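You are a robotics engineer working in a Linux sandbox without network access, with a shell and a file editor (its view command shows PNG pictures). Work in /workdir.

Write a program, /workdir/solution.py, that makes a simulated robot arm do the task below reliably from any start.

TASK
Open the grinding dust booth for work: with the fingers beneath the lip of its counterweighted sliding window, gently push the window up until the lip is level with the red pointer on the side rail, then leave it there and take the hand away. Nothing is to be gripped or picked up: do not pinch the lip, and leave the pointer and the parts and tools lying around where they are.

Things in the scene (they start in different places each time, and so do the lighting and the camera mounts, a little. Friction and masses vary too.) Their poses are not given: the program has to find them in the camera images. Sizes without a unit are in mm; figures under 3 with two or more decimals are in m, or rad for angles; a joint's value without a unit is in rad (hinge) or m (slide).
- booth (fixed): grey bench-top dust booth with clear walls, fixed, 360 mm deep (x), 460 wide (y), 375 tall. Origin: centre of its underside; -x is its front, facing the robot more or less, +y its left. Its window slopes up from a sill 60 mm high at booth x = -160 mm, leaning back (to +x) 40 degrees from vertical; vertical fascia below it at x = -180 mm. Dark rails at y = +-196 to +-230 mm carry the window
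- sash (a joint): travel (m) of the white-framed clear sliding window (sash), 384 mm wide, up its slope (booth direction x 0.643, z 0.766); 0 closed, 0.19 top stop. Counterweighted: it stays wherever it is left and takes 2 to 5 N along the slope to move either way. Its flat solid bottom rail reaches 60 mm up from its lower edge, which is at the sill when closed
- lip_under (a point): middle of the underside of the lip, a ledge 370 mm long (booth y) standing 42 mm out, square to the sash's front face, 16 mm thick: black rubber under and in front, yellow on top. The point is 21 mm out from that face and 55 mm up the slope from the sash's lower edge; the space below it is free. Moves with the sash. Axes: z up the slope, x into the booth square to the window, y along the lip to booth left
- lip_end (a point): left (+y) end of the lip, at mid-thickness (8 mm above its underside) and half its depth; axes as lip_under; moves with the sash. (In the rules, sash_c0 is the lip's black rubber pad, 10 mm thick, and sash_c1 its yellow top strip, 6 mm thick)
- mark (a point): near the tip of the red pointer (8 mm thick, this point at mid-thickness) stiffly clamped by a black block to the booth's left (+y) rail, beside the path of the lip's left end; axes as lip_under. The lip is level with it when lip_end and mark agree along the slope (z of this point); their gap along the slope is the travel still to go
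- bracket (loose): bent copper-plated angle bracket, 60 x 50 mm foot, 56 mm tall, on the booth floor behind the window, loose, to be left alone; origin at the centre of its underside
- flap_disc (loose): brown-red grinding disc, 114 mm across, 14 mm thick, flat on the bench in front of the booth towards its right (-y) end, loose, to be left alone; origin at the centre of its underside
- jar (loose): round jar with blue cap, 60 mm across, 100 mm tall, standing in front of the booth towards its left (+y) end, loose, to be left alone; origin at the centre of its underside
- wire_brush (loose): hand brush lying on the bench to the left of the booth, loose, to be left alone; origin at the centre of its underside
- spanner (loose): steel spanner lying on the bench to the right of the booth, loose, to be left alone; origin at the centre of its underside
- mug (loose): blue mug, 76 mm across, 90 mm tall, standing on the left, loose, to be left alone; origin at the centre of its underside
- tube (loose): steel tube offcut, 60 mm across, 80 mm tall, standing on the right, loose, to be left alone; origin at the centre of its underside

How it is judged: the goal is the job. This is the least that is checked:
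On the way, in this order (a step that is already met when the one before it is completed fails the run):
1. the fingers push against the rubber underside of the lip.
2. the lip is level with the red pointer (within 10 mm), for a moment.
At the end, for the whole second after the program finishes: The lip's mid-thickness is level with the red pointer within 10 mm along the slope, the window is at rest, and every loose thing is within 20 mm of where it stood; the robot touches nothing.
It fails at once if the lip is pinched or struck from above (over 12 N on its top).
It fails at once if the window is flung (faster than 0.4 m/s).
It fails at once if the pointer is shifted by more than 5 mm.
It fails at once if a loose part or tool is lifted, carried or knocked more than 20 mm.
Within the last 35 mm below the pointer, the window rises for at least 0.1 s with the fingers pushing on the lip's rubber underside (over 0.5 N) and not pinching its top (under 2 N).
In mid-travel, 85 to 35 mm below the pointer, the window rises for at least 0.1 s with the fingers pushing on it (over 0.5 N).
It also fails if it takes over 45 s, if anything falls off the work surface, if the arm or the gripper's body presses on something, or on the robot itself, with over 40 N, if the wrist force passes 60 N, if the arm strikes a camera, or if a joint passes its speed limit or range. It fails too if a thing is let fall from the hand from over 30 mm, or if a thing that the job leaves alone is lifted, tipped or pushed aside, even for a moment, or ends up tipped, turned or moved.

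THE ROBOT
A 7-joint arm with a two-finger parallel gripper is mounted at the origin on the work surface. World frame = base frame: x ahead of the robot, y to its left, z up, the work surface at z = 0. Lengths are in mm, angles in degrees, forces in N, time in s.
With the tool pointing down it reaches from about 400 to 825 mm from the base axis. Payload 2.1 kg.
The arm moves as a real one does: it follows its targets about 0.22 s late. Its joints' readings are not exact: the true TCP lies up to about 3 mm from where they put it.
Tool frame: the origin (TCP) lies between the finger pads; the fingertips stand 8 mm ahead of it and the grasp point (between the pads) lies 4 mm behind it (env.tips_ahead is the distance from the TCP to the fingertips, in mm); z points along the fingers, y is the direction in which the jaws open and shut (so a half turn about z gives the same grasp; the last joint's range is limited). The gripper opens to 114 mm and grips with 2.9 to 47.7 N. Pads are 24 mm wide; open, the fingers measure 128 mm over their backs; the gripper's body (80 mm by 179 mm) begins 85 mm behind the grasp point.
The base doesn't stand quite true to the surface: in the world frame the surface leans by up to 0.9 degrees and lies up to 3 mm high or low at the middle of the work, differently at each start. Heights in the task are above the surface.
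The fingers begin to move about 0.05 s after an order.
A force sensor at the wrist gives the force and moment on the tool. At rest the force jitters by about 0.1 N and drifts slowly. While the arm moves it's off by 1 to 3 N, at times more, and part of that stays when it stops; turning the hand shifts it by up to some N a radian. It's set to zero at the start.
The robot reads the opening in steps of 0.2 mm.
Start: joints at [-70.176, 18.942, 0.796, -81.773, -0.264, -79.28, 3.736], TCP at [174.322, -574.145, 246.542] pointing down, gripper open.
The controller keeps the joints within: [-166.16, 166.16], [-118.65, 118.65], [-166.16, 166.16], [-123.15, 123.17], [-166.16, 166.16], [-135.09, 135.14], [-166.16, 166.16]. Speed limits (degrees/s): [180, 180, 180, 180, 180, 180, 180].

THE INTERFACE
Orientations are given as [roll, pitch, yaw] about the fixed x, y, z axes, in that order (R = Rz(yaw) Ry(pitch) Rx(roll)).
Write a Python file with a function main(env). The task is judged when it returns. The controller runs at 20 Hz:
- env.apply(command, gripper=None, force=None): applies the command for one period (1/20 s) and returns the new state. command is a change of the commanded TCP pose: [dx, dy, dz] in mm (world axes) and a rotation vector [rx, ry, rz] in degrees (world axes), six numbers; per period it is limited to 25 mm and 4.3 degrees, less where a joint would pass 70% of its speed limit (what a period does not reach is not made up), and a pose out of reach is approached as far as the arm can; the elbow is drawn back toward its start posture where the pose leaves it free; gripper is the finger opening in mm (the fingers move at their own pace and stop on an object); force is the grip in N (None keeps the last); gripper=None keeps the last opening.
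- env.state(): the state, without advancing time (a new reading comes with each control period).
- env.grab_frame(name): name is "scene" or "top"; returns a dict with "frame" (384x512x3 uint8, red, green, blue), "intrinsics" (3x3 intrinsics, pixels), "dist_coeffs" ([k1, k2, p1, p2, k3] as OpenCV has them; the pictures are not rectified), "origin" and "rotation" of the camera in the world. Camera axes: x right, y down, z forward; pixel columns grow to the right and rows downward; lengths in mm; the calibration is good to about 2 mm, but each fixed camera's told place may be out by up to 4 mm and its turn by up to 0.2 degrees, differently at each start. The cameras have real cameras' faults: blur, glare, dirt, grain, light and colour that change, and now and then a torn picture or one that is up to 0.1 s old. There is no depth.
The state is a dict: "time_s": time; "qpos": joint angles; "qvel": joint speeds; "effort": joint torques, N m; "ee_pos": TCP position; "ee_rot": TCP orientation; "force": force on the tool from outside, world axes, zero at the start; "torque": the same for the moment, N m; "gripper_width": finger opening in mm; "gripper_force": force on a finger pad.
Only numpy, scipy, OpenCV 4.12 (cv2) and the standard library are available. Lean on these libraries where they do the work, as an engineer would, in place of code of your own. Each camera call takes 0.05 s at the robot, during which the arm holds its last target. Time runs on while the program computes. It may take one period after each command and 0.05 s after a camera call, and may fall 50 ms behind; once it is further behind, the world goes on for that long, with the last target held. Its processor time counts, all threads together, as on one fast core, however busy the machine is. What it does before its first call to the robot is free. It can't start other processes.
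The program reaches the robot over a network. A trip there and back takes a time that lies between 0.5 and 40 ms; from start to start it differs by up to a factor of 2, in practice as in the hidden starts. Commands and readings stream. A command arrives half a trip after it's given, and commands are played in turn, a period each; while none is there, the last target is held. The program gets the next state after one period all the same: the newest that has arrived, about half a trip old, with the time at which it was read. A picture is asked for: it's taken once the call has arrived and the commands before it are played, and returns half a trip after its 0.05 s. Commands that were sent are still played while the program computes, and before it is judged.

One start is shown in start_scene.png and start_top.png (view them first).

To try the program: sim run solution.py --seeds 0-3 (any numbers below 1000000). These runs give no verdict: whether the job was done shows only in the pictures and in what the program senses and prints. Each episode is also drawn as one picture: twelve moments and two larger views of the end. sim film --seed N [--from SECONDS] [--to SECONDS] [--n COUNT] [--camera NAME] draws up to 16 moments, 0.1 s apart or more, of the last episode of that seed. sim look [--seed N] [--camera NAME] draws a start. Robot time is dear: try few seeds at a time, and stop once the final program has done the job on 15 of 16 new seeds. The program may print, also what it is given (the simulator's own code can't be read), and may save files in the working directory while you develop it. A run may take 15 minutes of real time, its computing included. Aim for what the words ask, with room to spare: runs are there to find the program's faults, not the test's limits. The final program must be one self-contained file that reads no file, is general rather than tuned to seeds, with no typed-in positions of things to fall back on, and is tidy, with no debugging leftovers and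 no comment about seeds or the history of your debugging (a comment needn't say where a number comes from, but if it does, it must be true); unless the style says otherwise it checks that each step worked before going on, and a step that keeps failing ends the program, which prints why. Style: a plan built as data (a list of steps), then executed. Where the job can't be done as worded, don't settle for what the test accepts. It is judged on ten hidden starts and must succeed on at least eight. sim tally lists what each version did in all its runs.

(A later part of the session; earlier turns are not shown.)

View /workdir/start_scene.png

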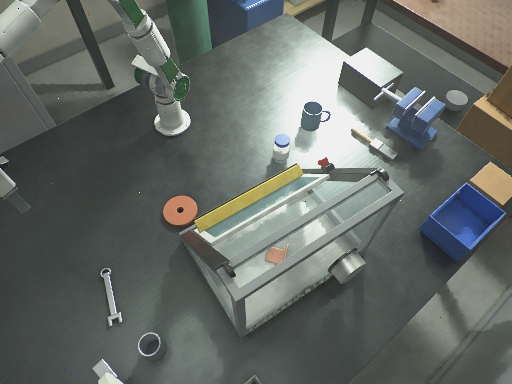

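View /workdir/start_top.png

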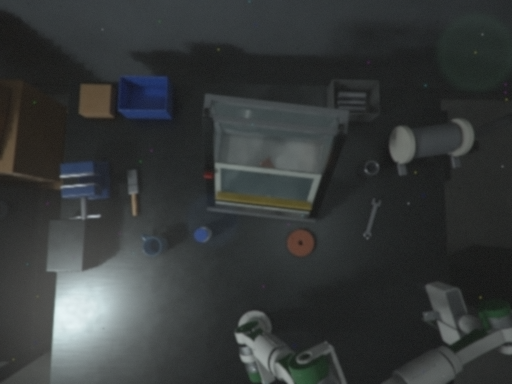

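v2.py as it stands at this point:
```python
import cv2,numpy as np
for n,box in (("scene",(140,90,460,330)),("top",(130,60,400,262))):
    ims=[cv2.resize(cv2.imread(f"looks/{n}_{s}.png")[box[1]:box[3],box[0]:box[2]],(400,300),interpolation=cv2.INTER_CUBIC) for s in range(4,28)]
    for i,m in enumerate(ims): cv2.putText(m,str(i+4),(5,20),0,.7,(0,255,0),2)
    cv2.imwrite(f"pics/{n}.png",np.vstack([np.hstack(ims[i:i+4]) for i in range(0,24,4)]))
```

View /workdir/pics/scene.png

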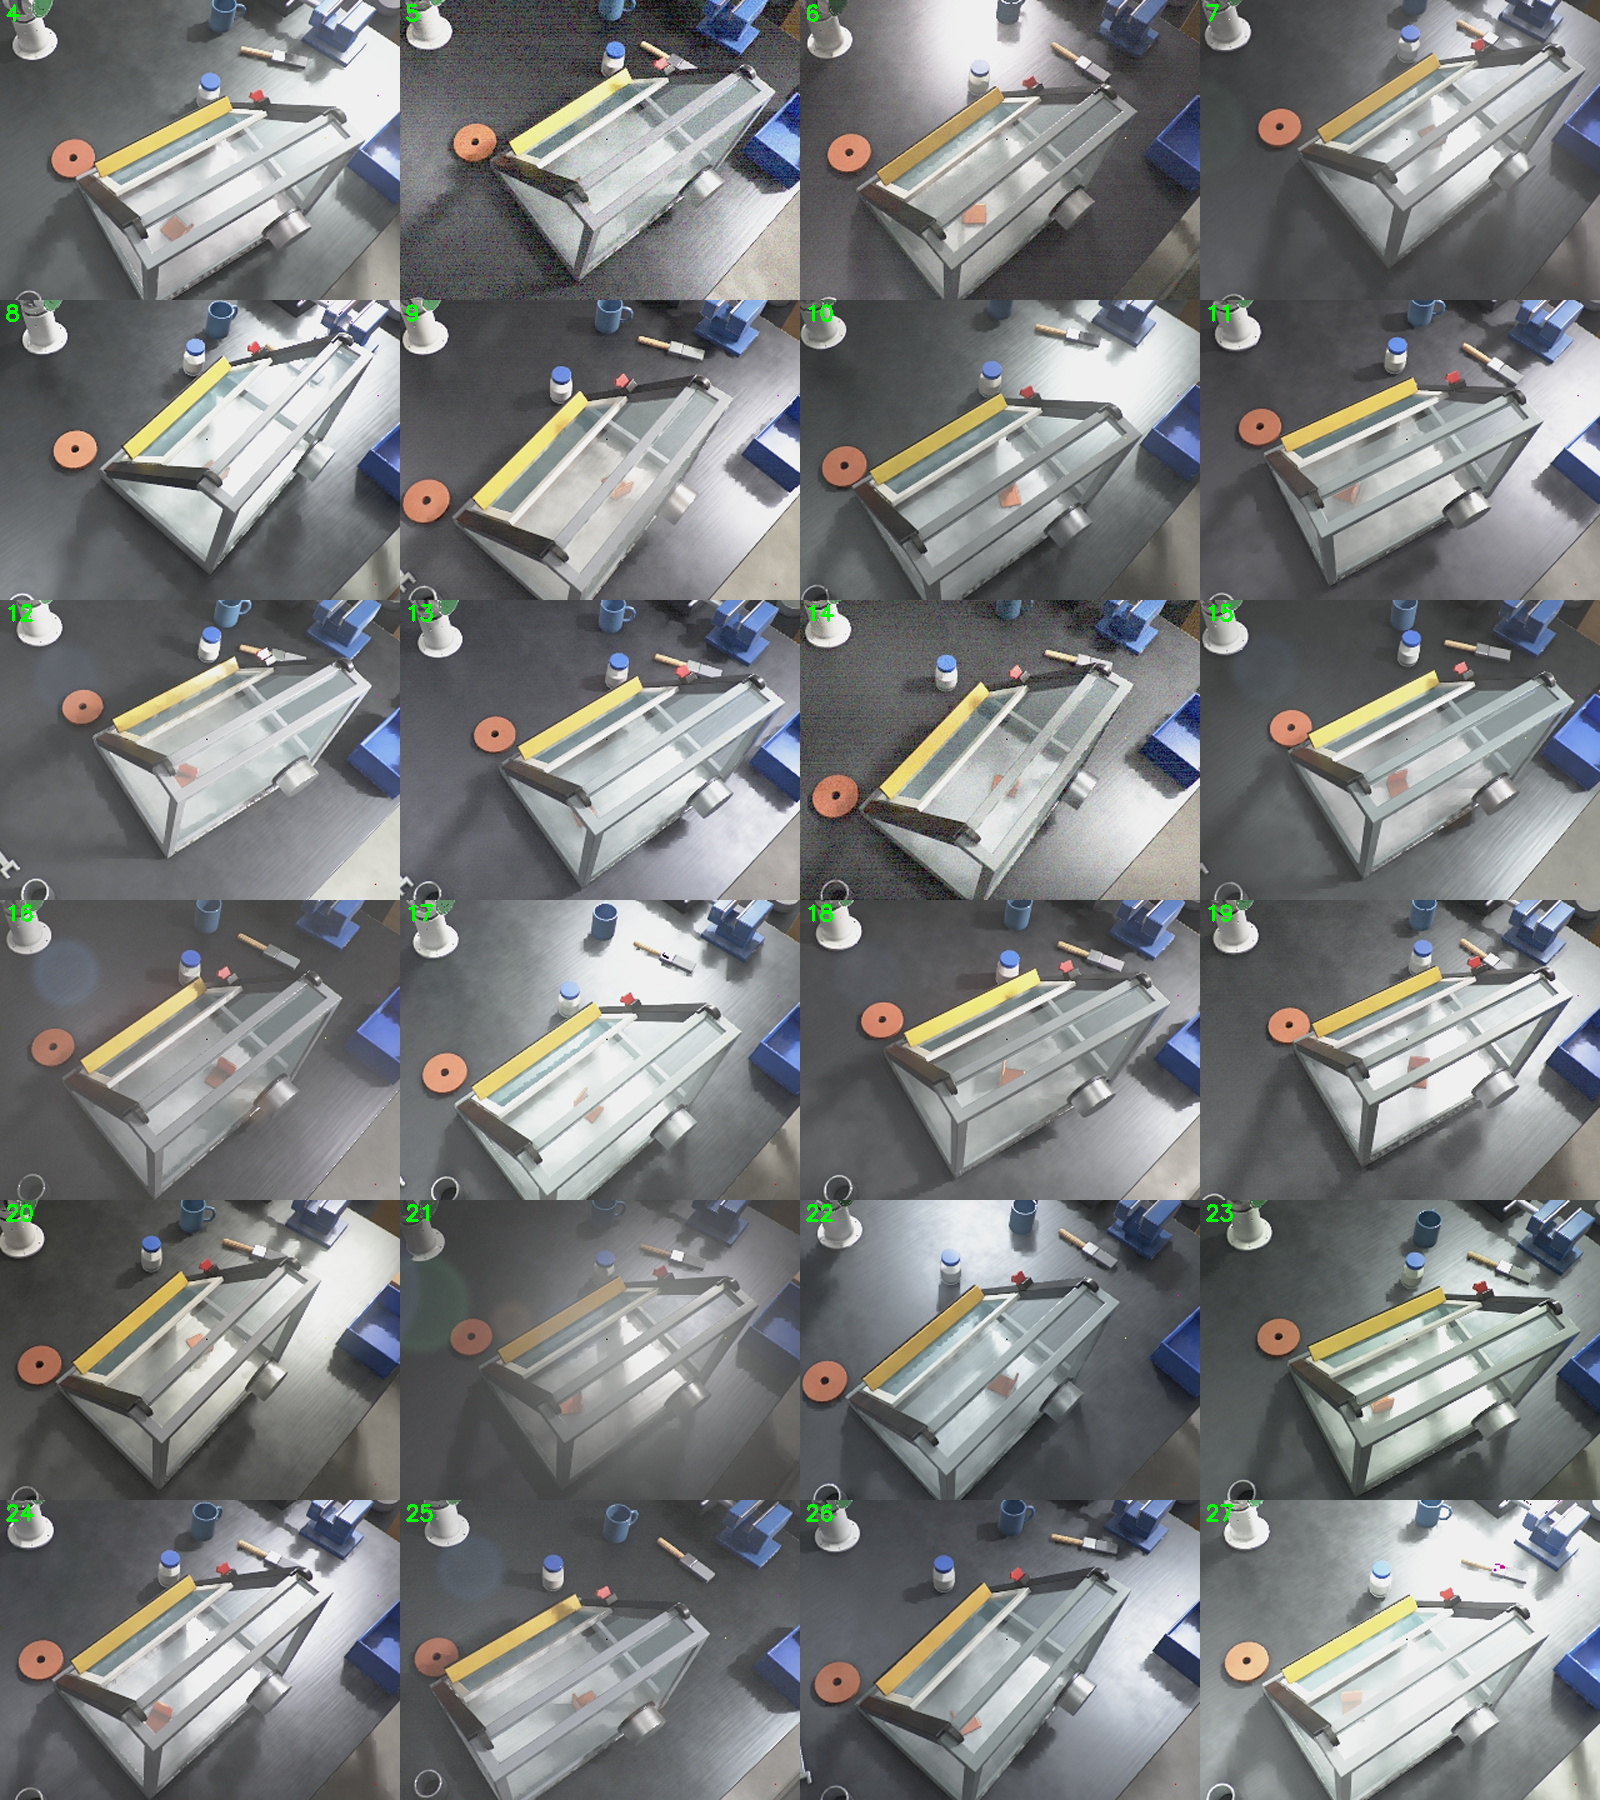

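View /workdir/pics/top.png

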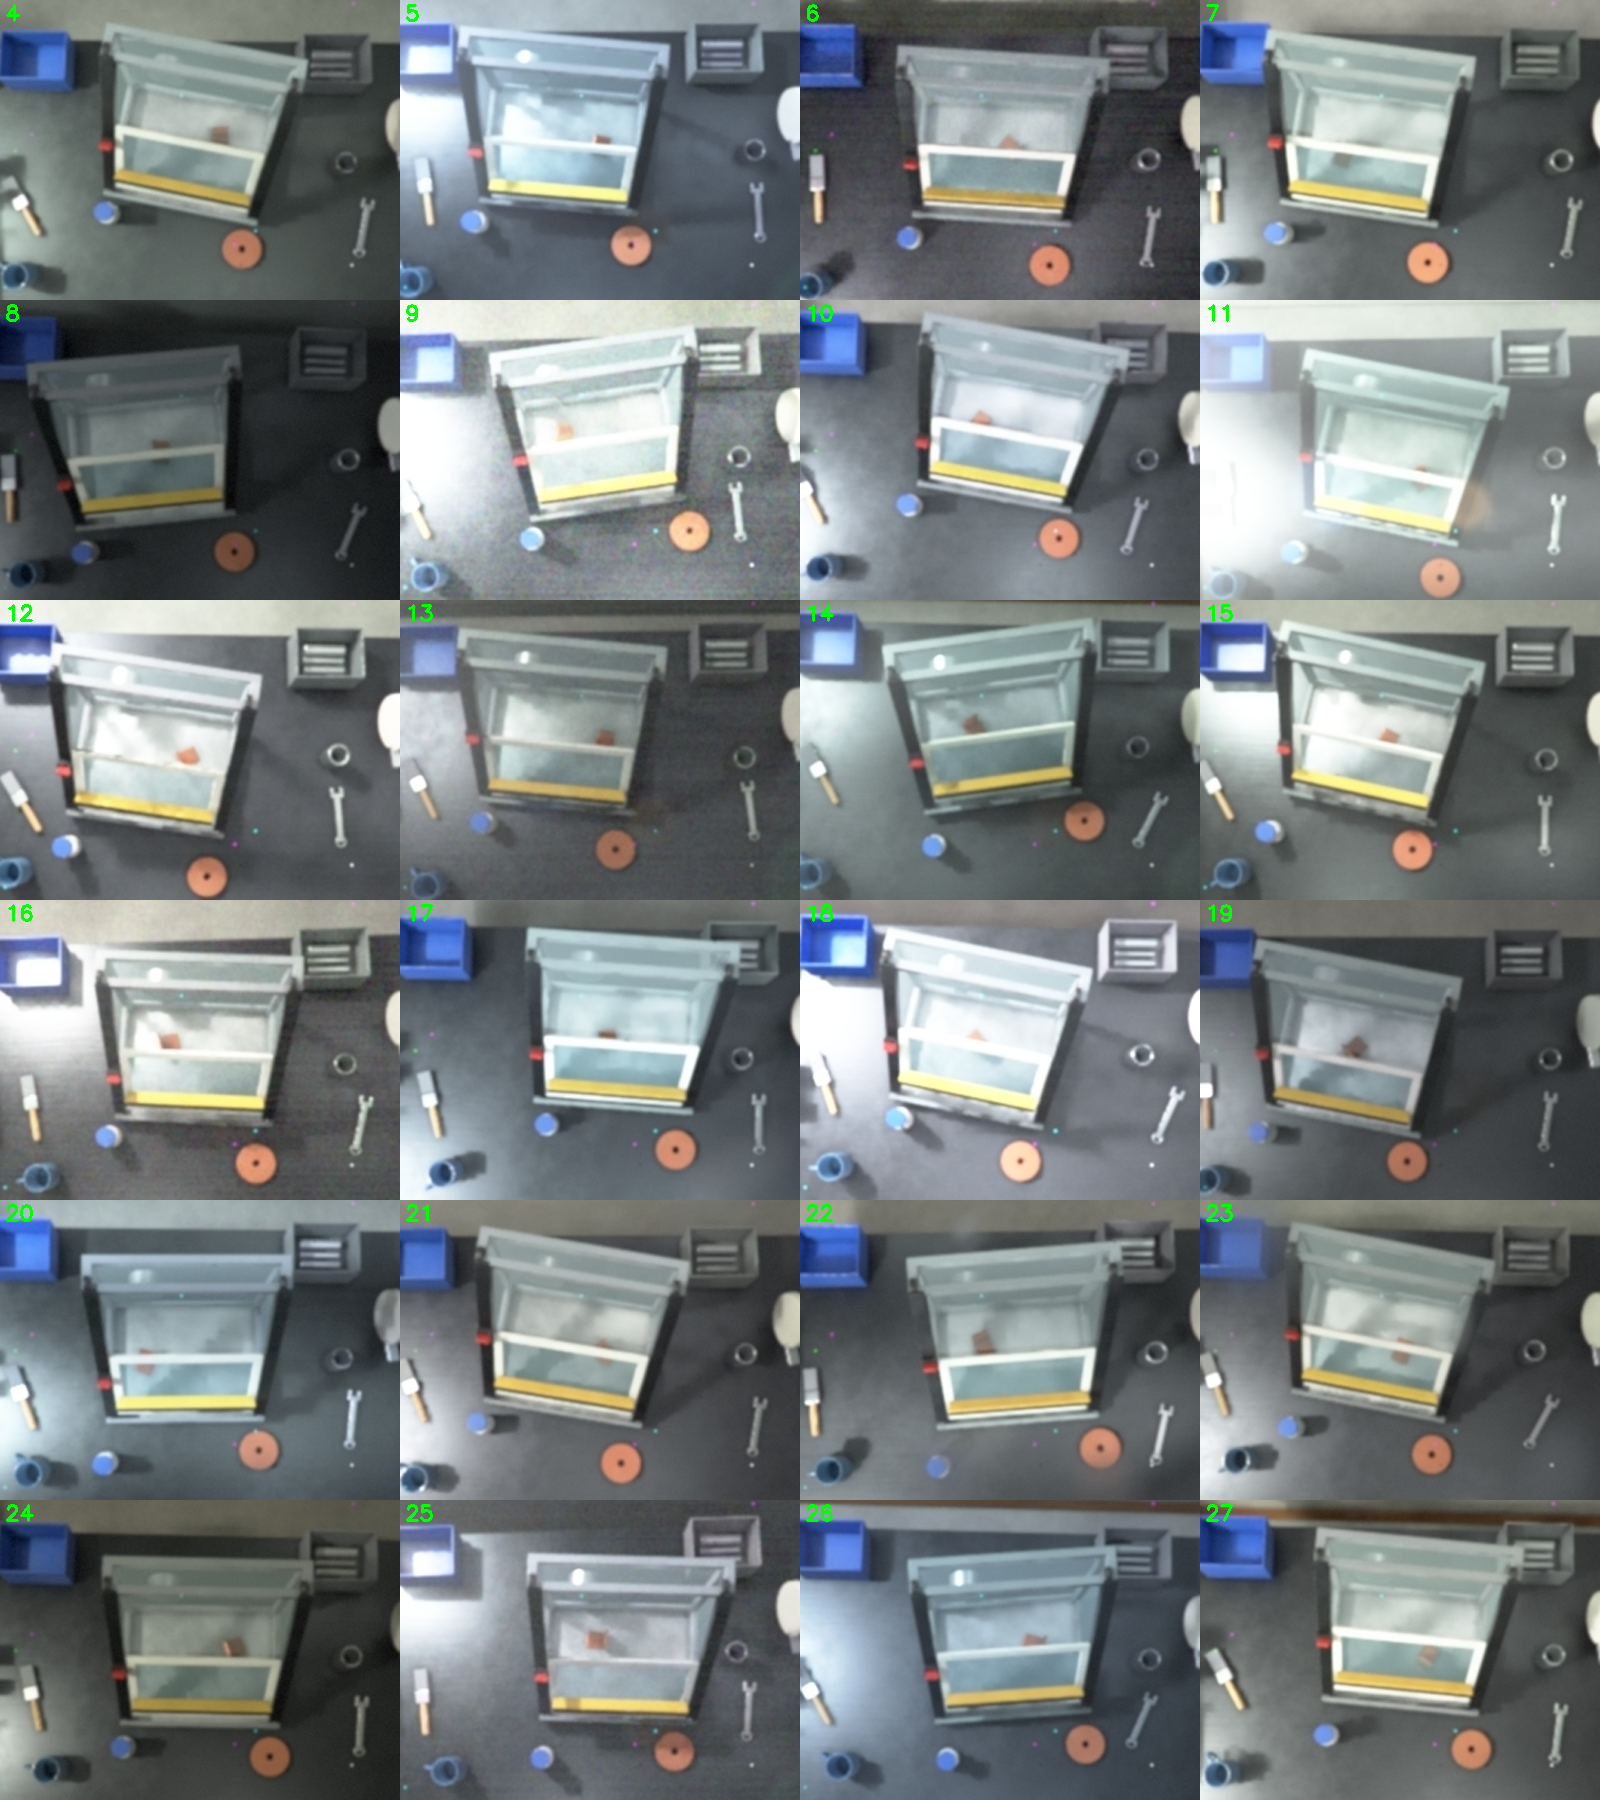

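```bash
cd /workdir; cat > v3.py <<'E'
import pickle,cv2,numpy as np
rows=[]
for n in ("scene","top"):
  for ss in (range(4,16),range(16,28)):
    a=[];b=[]
    for s in ss:
        im=cv2.imread(f"looks/{n}_{s}.png"); f=cv2.GaussianBlur(im.astype(np.float32),(0,0),.6)
        B,G,R=cv2.split(f); red=(R-G)-1.0*np.abs(G-B)
        sm=cv2.GaussianBlur(red,(0,0),2); m=np.zeros_like(sm)
        if n=="scene": m[110:180,290:390]=1
        else: m[140:200,160:240]=1
        y,x=np.unravel_index((sm*m).argmax(),sm.shape)
        a.append(cv2.resize(im[y-13:y+14,x-13:x+14],(162,162),interpolation=cv2.INTER_NEAREST))
        c=red[y-13:y+14,x-13:x+14]
        b.append(cv2.cvtColor(cv2.resize(np.clip(c/c.max()*255,0,255).astype(np.uint8),(162,162),interpolation=cv2.INTER_NEAREST),cv2.COLOR_GRAY2BGR))
        cv2.putText(b[-1],f"{s}:{c.max():.0f}",(2,15),0,.5,(0,255,0))
    rows+=[np.hstack(a),np.hstack(b)]
cv2.imwrite("pics/p.png",np.vstack(rows))
E
python3 v3.py; python3 -c "
import cv2,numpy as np
a=cv2.imread('looks/top_7.png')[260:,220:];b=cv2.imread('looks/scene_7.png')[:240,:292]
cv2.imwrite('pics/arm.png',cv2.resize(np.vstack([a,b]),None,fx=3,fy=3,interpolation=cv2.INTER_CUBIC))"
```

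View /workdir/pics/p.png

View /workdir/pics/arm.png

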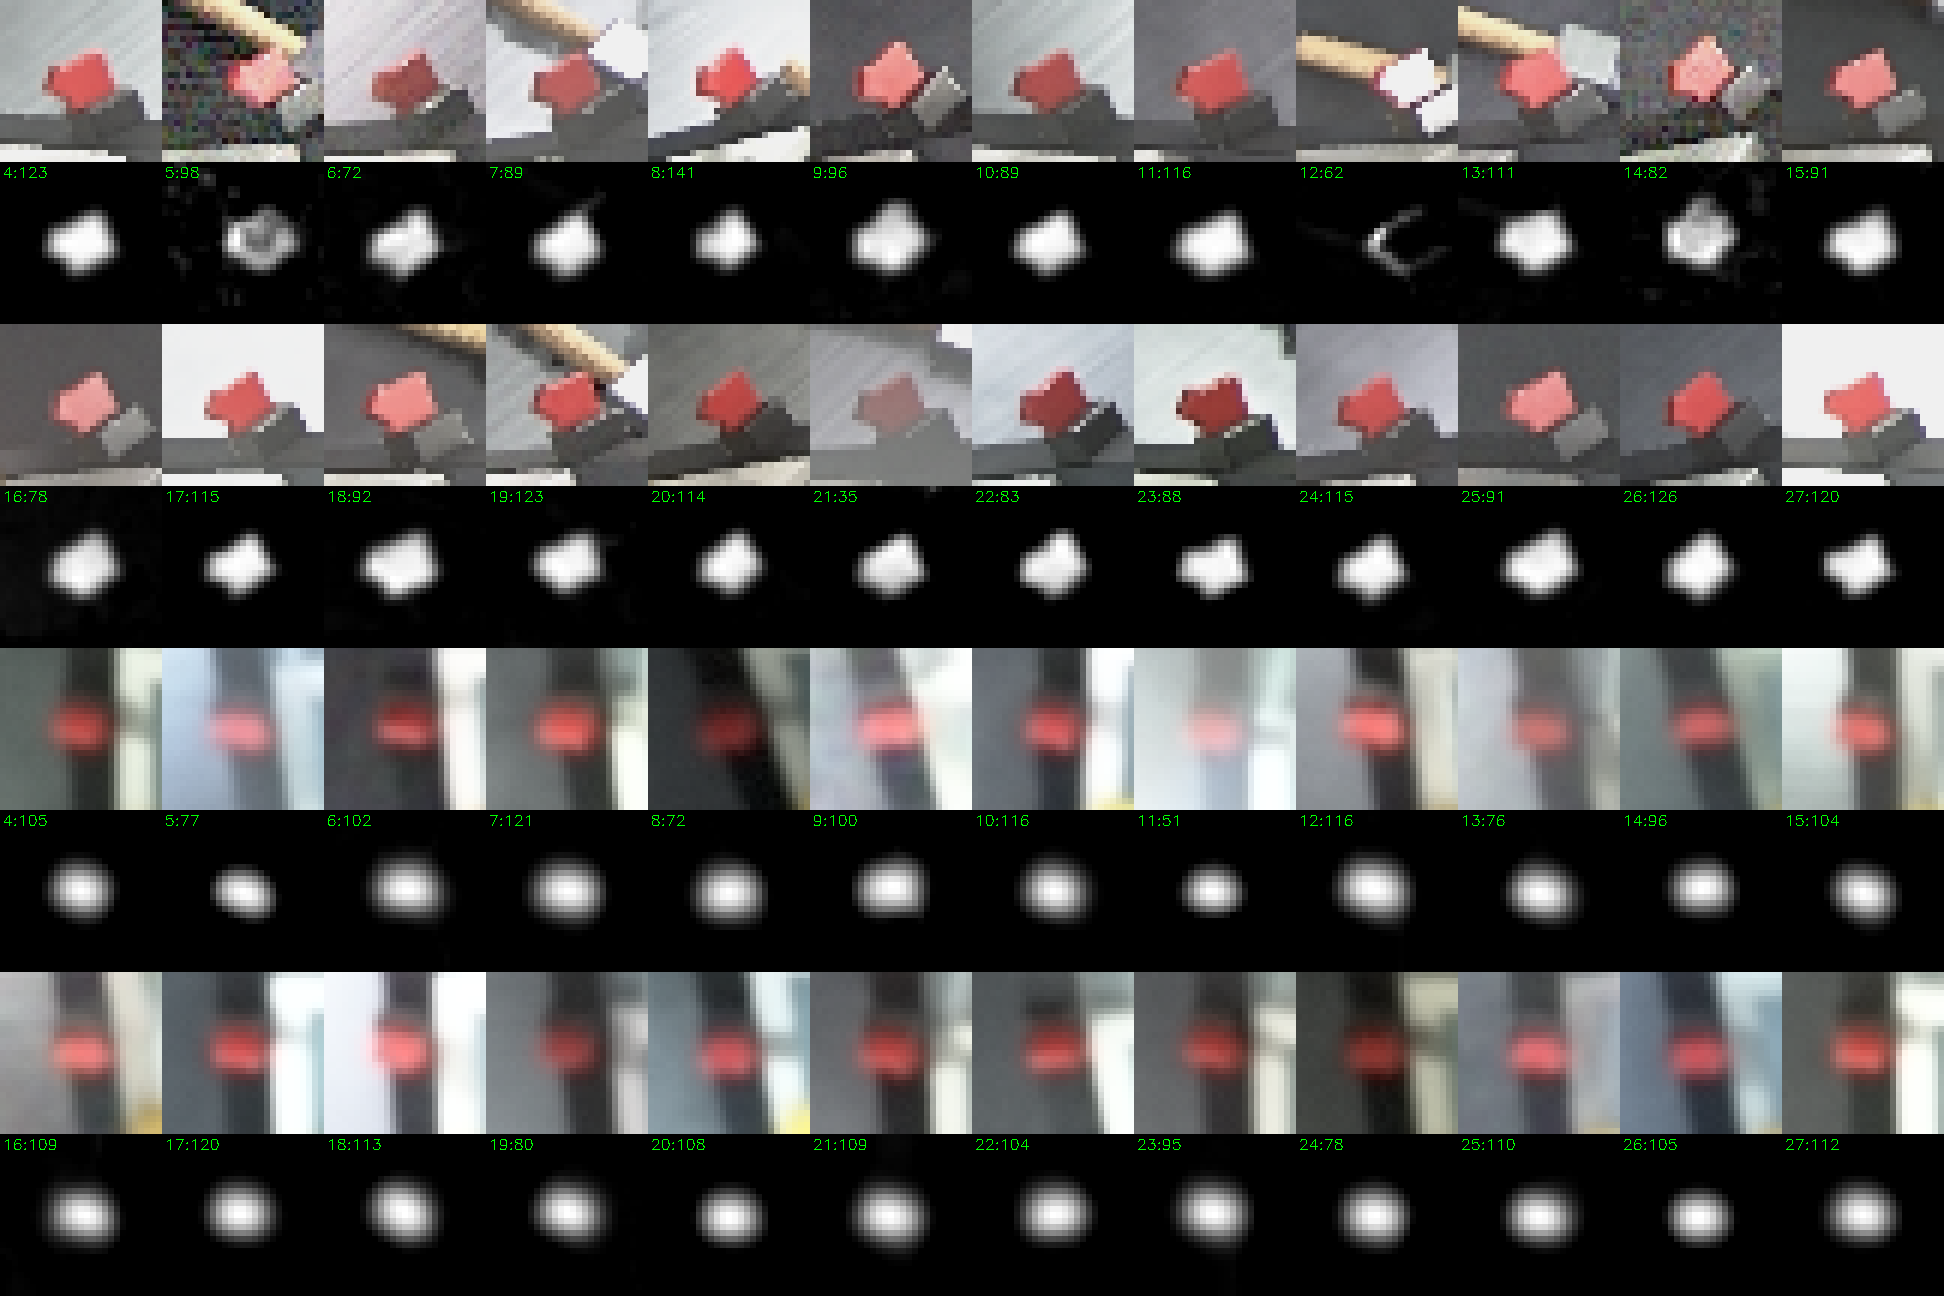

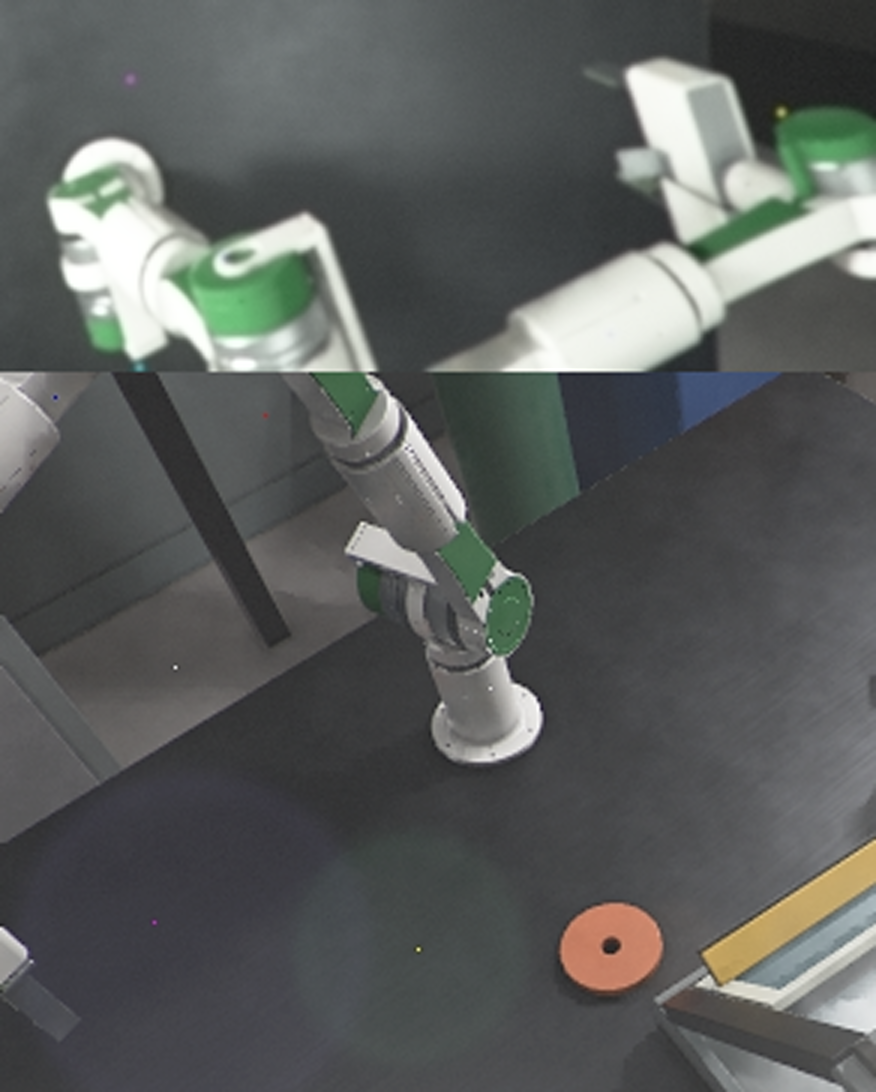

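```bash
cd /workdir; cat > proto.py <<'E'
import pickle,cv2,numpy as np,glob,sys,time
from scipy.spatial.transform import Rotation as Rot
from scipy.optimize import least_squares
np.set_printoptions(precision=2,suppress=True,linewidth=200)
GAM=float(sys.argv[1]) if len(sys.argv)>1 else 1
class View:
    def __init__(s,fs):
        f=fs[0]; s.im=255*(np.median([x['frame'] for x in fs],0).astype(np.float32)/255)**GAM
        s.K=f['intrinsics'];s.D=f['dist_coeffs'];s.o=f['origin'];s.R=Rot.from_euler('xyz',f['rotation'],degrees=True).as_matrix()
    def proj(s,P): return cv2.projectPoints((np.atleast_2d(P)-s.o)@s.R,np.zeros(3),np.zeros(3),s.K,s.D)[0][:,0]
    def ray(s,p):
        r=s.R@np.r_[cv2.undistortPoints(np.float64([[p]]),s.K,s.D)[0,0],1];return r/np.linalg.norm(r)
def tri(vs,ps):
    A=[np.eye(3)-np.outer(r,r) for r in [v.ray(p) for v,p in zip(vs,ps)]]
    return np.linalg.solve(sum(A),sum(a@v.o for a,v in zip(A,vs)))
def outline(v):
    R,G,B=cv2.split(cv2.GaussianBlur(v.im,(0,0),.6))
    y=np.minimum(R,G)-B
    m=((y>18)&(G-B>1.1*(R-G))).astype(np.uint8)
    m&=y>.5*cv2.dilate(y,np.ones((9,9)))
    n,l,st,c=cv2.connectedComponentsWithStats(m)
    best=None
    for i in range(1,n):
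        if st[i,4]<150: continue
        (c,wh,a)=cv2.minAreaRect(np.argwhere(l==i)[:,::-1].astype(np.float32))
        if 6<max(wh)/min(wh)<20 and 70<max(wh)<180:
            sc=y[l==i].sum()
            if best is None or sc>best[0]: best=sc,i
    reg=cv2.dilate((l==best[1]).astype(np.uint8),np.ones((5,5)))
    lev=cv2.dilate(y*(l==best[1]),np.ones((9,9)))
    f=np.where(reg,y/np.maximum(lev,1),0).astype(np.float32)
    f=cv2.resize(f,None,fx=4,fy=4,interpolation=cv2.INTER_LINEAR)
    c=max(cv2.findContours((f>.5).astype(np.uint8),0,1)[0],key=len)[:,0]
    return ((c+.5)/4-.5)[::3]
def axes(yaw): return Rot.from_euler('yz',[40,yaw],degrees=True).as_matrix()
def sd(poly,p):
    h=poly[cv2.convexHull(poly.astype(np.float32),returnPoints=False)[:,0]]
    e=np.roll(h,-1,0)-h;n=np.c_[e[:,1],-e[:,0]];n/=np.linalg.norm(n,axis=1)[:,None]
    return (p@n.T-(n*h).sum(1)).max(1)
box=np.array([[x,y,z] for x in(-21,21) for y in(-185,185) for z in(10,16)],float)
for fn in sorted(glob.glob('data/c*.pkl')):
    fr,s=pickle.load(open(fn,'rb'));vs=[View(fr[n]) for n in('scene','top')]
    os_=[outline(v) for v in vs]
    c=tri(vs,[o.mean(0) for o in os_])
    def res(p): return np.concatenate([sd(v.proj(p[:3]+box@axes(p[3]).T+sg*p[6:9]),o)-p[4+i] for i,(v,o,sg) in enumerate(zip(vs,os_,(1,-1)))]+[p[6:9]/3])
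    r=least_squares(res,np.r_[c,0,0,0,0,0,0],loss='soft_l1',f_scale=.4);p=r.x
    A=axes(p[3]);ps=[]
    for v,sg in zip(vs,(1,-1)):
        v.o=v.o-sg*p[6:9]
        R,G,B=cv2.split(cv2.GaussianBlur(v.im,(0,0),.6));red=R-G-abs(G-B)
        m=np.zeros(red.shape,np.uint8);a,b=v.proj(p[:3]+np.array([[-10,210,50],[-10,210,200]])@A.T).astype(int)
        cv2.line(m,tuple(a),tuple(b),1,24);red*=m
        w=np.clip((red/red.max()-.3)/.3,0,1);yy,xx=np.indices(w.shape);ps.append([(w*xx).sum()/w.sum(),(w*yy).sum()/w.sum()])
    M=tri(vs,ps)
    print(fn,p,'rms %.2f'%r.fun.std(),'ptr',(M-p[:3])@A,[np.linalg.norm(v.proj(M)[0]-q).round(2) for v,q in zip(vs,ps)])
E
python3 proto.py 1; python3 proto.py 1.6;python3 proto.py 2.2
```

```text
data/c0.pkl [556.72 -20.67 155.08 -12.09  -0.94  -0.78   0.91  -2.74   0.75] rms 0.22 ptr [ -9.63 206.   143.84] [np.float64(0.39), np.float64(0.3)]
data/c1.pkl [495.17 -60.86 125.47   2.13  -0.9   -0.48   2.55   0.08   0.58] rms 0.15 ptr [-11.82 208.22 128.94] [np.float64(0.56), np.float64(0.45)]
data/c2.pkl [536.93  61.7  133.73  11.31  -0.9   -0.72   5.49  -5.98   1.05] rms 0.19 ptr [ -9.26 204.76 123.53] [np.float64(0.14), np.float64(0.12)]
data/c3.pkl [522.9  -18.02 139.91 -10.16  -0.89  -0.25   0.7   -0.2    2.11] rms 0.19 ptr [-11.12 206.38 137.95] [np.float64(0.64), np.float64(0.49)]
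data/c0.pkl [557.14 -20.93 155.71 -12.06  -1.01  -0.84   1.05  -2.83   1.43] rms 0.20 ptr [ -9.66 206.17 142.95] [np.float64(0.41), np.float64(0.32)]
data/c1.pkl [495.57 -60.15 125.39   2.15  -0.97  -0.65   2.17  -0.41   0.5 ] rms 0.13 ptr [-12.58 207.53 129.25] [np.float64(0.32), np.float64(0.26)]
data/c2.pkl [537.14  62.66 131.69  11.33  -0.96  -0.96   4.57  -5.55   0.66] rms 0.17 ptr [-10.07 205.28 123.08] [np.float64(0.04), np.float64(0.03)]
data/c3.pkl [523.34 -17.93 142.25 -10.14  -0.98  -0.42   0.55  -0.45   0.39] rms 0.18 ptr [-11.37 205.91 137.2 ] [np.float64(0.36), np.float64(0.28)]
data/c0.pkl [557.38 -20.84 155.5  -12.04  -1.05  -0.9    0.88  -2.89   1.89] rms 0.19 ptr [ -9.77 206.44 142.28] [np.float64(0.38), np.float64(0.3)]
data/c1.pkl [495.84 -59.72 126.14   2.16  -1.01  -0.74   2.    -0.81   0.  ] rms 0.13 ptr [-13.04 206.96 129.19] [np.float64(0.08), np.float64(0.07)]
data/c2.pkl [537.38  63.06 130.85  11.32  -1.    -1.11   4.13  -5.27   0.56] rms 0.18 ptr [-10.61 205.78 122.66] [np.float64(0.05), np.float64(0.04)]
data/c3.pkl [523.83 -18.04 144.4  -10.1   -1.04  -0.54   0.66  -0.74  -0.45] rms 0.26 ptr [-11.43 205.5  136.4 ] [np.float64(0.19), np.float64(0.15)]
```

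```bash
cd /workdir; python3 - <<'E'
s=open('proto.py').read()
s=s.replace("v.proj(p[:3]+box@axes(p[3]).T+sg*p[6:9]),o)-p[4+i]","v.proj(p[:3]+bx(p[4+i],p[9+i])@axes(p[3]).T+sg*p[6:9]),o)")
s=s.replace("for fn in","bx=lambda w,l:np.array([[x,y,16] for x in(3-w/2,3+w/2) for y in(-l/2,l/2)])\nfor fn in").replace("np.r_[c,0,0,0,0,0,0]","np.r_[c,0,38,38,0,0,0,370,370]")
s+='''
    t=[]
    for v in vs:
        for yy in (185,-185):
            q=v.proj(p[:3]+A@[0,yy,16])[0].astype(int)
            t.append(cv2.resize(v.im[q[1]-15:q[1]+15,q[0]-15:q[0]+15,::-1],None,fx=12,fy=12,interpolation=cv2.INTER_NEAREST))
    T=globals().setdefault('T',[]);T.append(np.hstack(t))
if GAM==1: cv2.imwrite('pics/p.png',np.vstack(T))
'''
open('proto2.py','w').write(s)
E
python3 proto2.py 1; python3 proto2.py 2.2
```

View /workdir/pics/p.png

```text
data/c0.pkl [551.47 -18.5  148.84 -12.09  37.98  39.87  -0.7   -1.09  -0.06 368.87 365.73] rms 0.21 ptr [ -6.65 207.32 147.46] [np.float64(0.39), np.float64(0.31)]
data/c1.pkl [489.6  -59.9  119.28   2.13  38.18  42.57   0.87   1.45  -0.01 369.01 368.17] rms 0.15 ptr [ -9.02 209.21 132.73] [np.float64(0.51), np.float64(0.41)]
data/c2.pkl [528.4   67.39 111.86  11.32  39.3   40.62  -0.63  -0.84  -0.09 376.93 371.14] rms 0.15 ptr [ -7.18 208.25 129.86] [np.float64(0.05), np.float64(0.04)]
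data/c3.pkl [518.19 -16.66 139.43 -10.15  37.84  45.19   0.3    0.42   0.02 367.44 367.66] rms 0.19 ptr [ -8.21 206.27 140.99] [np.float64(0.52), np.float64(0.41)]
data/c0.pkl [551.95 -18.33 149.8  -12.04  37.32  38.49  -0.79  -1.31  -0.07 368.55 364.44] rms 0.19 ptr [ -6.94 207.3  146.11] [np.float64(0.23), np.float64(0.18)]
data/c1.pkl [490.39 -58.95 119.79   2.16  37.47  39.76   0.4    0.55  -0.   368.03 367.49] rms 0.12 ptr [-10.12 208.16 132.83] [np.float64(0.09), np.float64(0.07)]
data/c2.pkl [529.71  67.5  112.86  11.33  38.46  35.95  -0.82  -1.15  -0.11 374.35 367.21] rms 0.15 ptr [ -8.36 208.66 128.36] [np.float64(0.09), np.float64(0.08)]
data/c3.pkl [519.27 -16.76 141.09 -10.1   37.    42.09  -0.05  -0.07  -0.   366.17 368.61] rms 0.26 ptr [ -8.43 206.05 139.62] [np.float64(0.25), np.float64(0.2)]
[ WARN:0@0.582] global loadsave.cpp:1063 imwrite_ Unsupported depth image for selected encoder is fallbacked to CV_8U.
```

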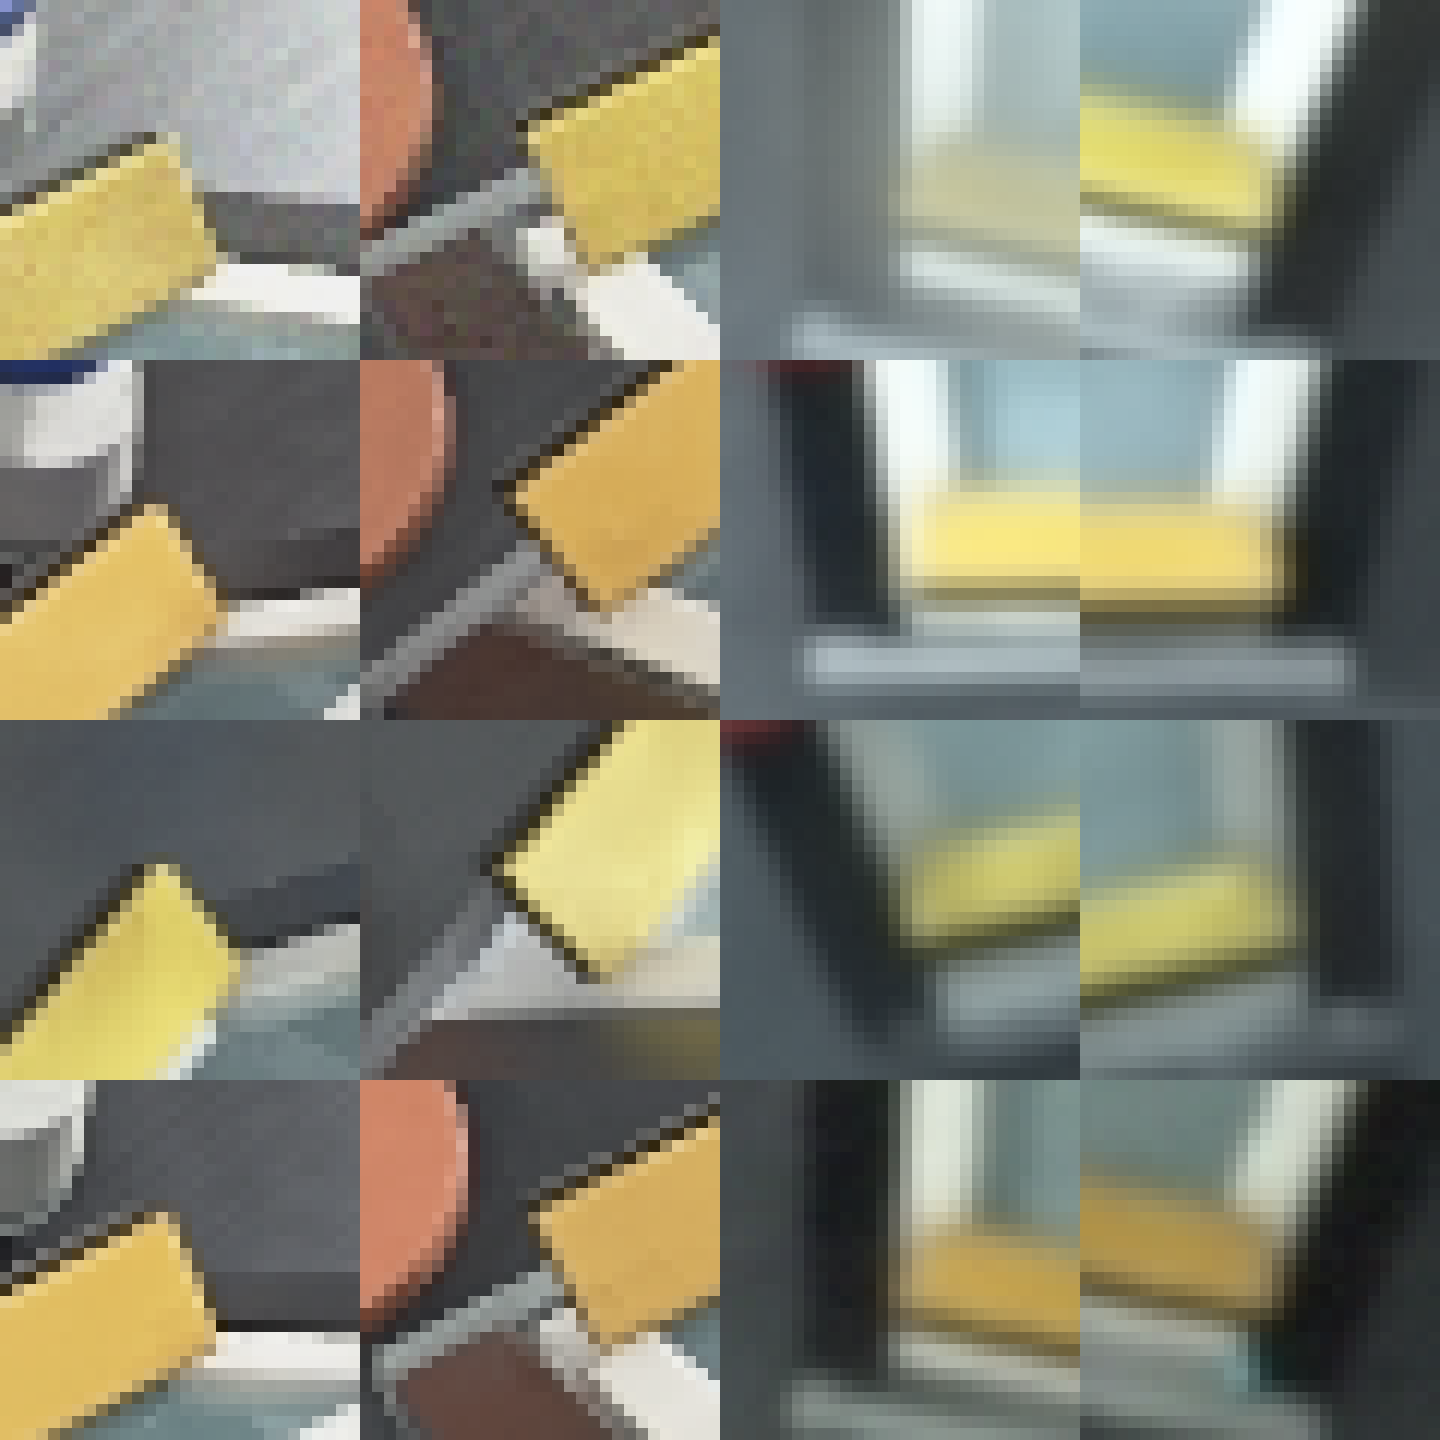

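```bash
cd /workdir; cat > probe.py <<'E'
import numpy as np, pickle
def main(env):
    L=[];F=[]
    def go(c,n):
        for i in range(n): L.append(env.apply(np.array(c,float)/n,gripper=0))
        for i in range(10): L.append(env.apply(np.zeros(6)))
        F.append(({n:env.grab_frame(n) for n in("scene","top")},L[-1]))
        print(L[-1]['ee_pos'].round(),L[-1]['ee_rot'].round(),L[-1]['qpos'].round(),L[-1]['force'].round(1))
    go([200,150,120,0,0,30],30)
    go([150,424,0,0,0,43],40)
    go([0,0,0,0,-25,0],25)
    go([0,-80,0,30,0,0],25)
    go([0,0,0,0,-20,0],25)
    pickle.dump((L,F),open("data/probe.pkl","wb"))
E
sim run probe.py --seeds 0
cat > kin.py <<'E'
import pickle,numpy as np,cv2
from scipy.spatial.transform import Rotation as Rot
from scipy.optimize import least_squares
import itertools
np.set_printoptions(precision=2,suppress=True,linewidth=200)
L,F=pickle.load(open("data/probe.pkl","rb"))
Q=np.radians([s['qpos'] for s in L]);P=np.array([s['ee_pos'] for s in L]);R=Rot.from_euler('xyz',[s['ee_rot'] for s in L],degrees=True)
best=[]
for sg in itertools.product((1,-1),repeat=7):
    r=Rot.identity(len(Q));rs=[]
    for j in range(7): r=r*Rot.from_euler('zy'[j%2],sg[j]*Q[:,j:j+1]);rs.append(r)
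    d=r.inv()*R;m=d.mean();best.append((np.degrees((m.inv()*d).magnitude().max()),sg,m.as_euler('xyz',degrees=True),rs))
best.sort(key=lambda b:b[0]);print([b[:3] for b in best[:2]])
rs=best[0][3]
A=np.concatenate([np.tile(np.eye(3)[:,2:],(len(Q),1,1))]+[rs[j].as_matrix()[:,:,2:] for j in(1,3,5)],2).reshape(-1,4)
x=np.linalg.lstsq(A,P.ravel(),rcond=None)[0];print(x,abs(A@x-P.ravel()).max())
cv2.imwrite('pics/p.png',np.vstack([np.hstack([cv2.resize(F[i][0][n]['frame'][:,:,::-1],None,fx=1.6,fy=1.6) for n in('scene','top')]) for i in(1,2,4)]))
E
python3 kin.py
```

View /workdir/pics/p.png

```text
seed 0: ran (11.97 s)
  peaks (forces smoothed over 0.04 s; joint_speed as a share of its limit): {'wrist_N': 1.58, 'joint_speed': 0.21}
  printed:
    [ 374. -424.  368.] [180.  -0. -43.] [-52.  12.  10. -75.  -2. -93.   0.] [-1.   0.  -0.3]
    [524.  -0. 367.] [180.  -0.  -0.] [-12.   6.  19. -82.  -2. -92.   6.] [-2.3 -1.2 -0.4]
    [524.  -3. 366.] [-180.  -25.   -0.] [  -2.   -9.    6. -101.   -1.  -63.    5.] [-2.1 -1.  -0.8]
    [523. -81. 366.] [-148.  -21.  -13.] [-14.   2. -13. -93.  38. -76. -27.] [-2.  -0.4 -0.4]
    [524. -82. 367.] [-142.  -41.  -16.] [ -20.   -5.  -13. -107.   54.  -64.  -50.] [-1.4 -0.3 -0.6]
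seed 0 drawn, picture: /workdir/pics/film_5_0.png
1 run
[(np.float64(9.247445212054184e-14), (1, 1, 1, -1, 1, -1, 1), array([  0.,   0., 180.])), (np.float64(19.297430434176626), (1, -1, 1, 1, -1, -1, -1), array([-177.97,    3.67,   -2.39]))]
[157.93 478.61 461.8  282.65] 40.702956069560756
```

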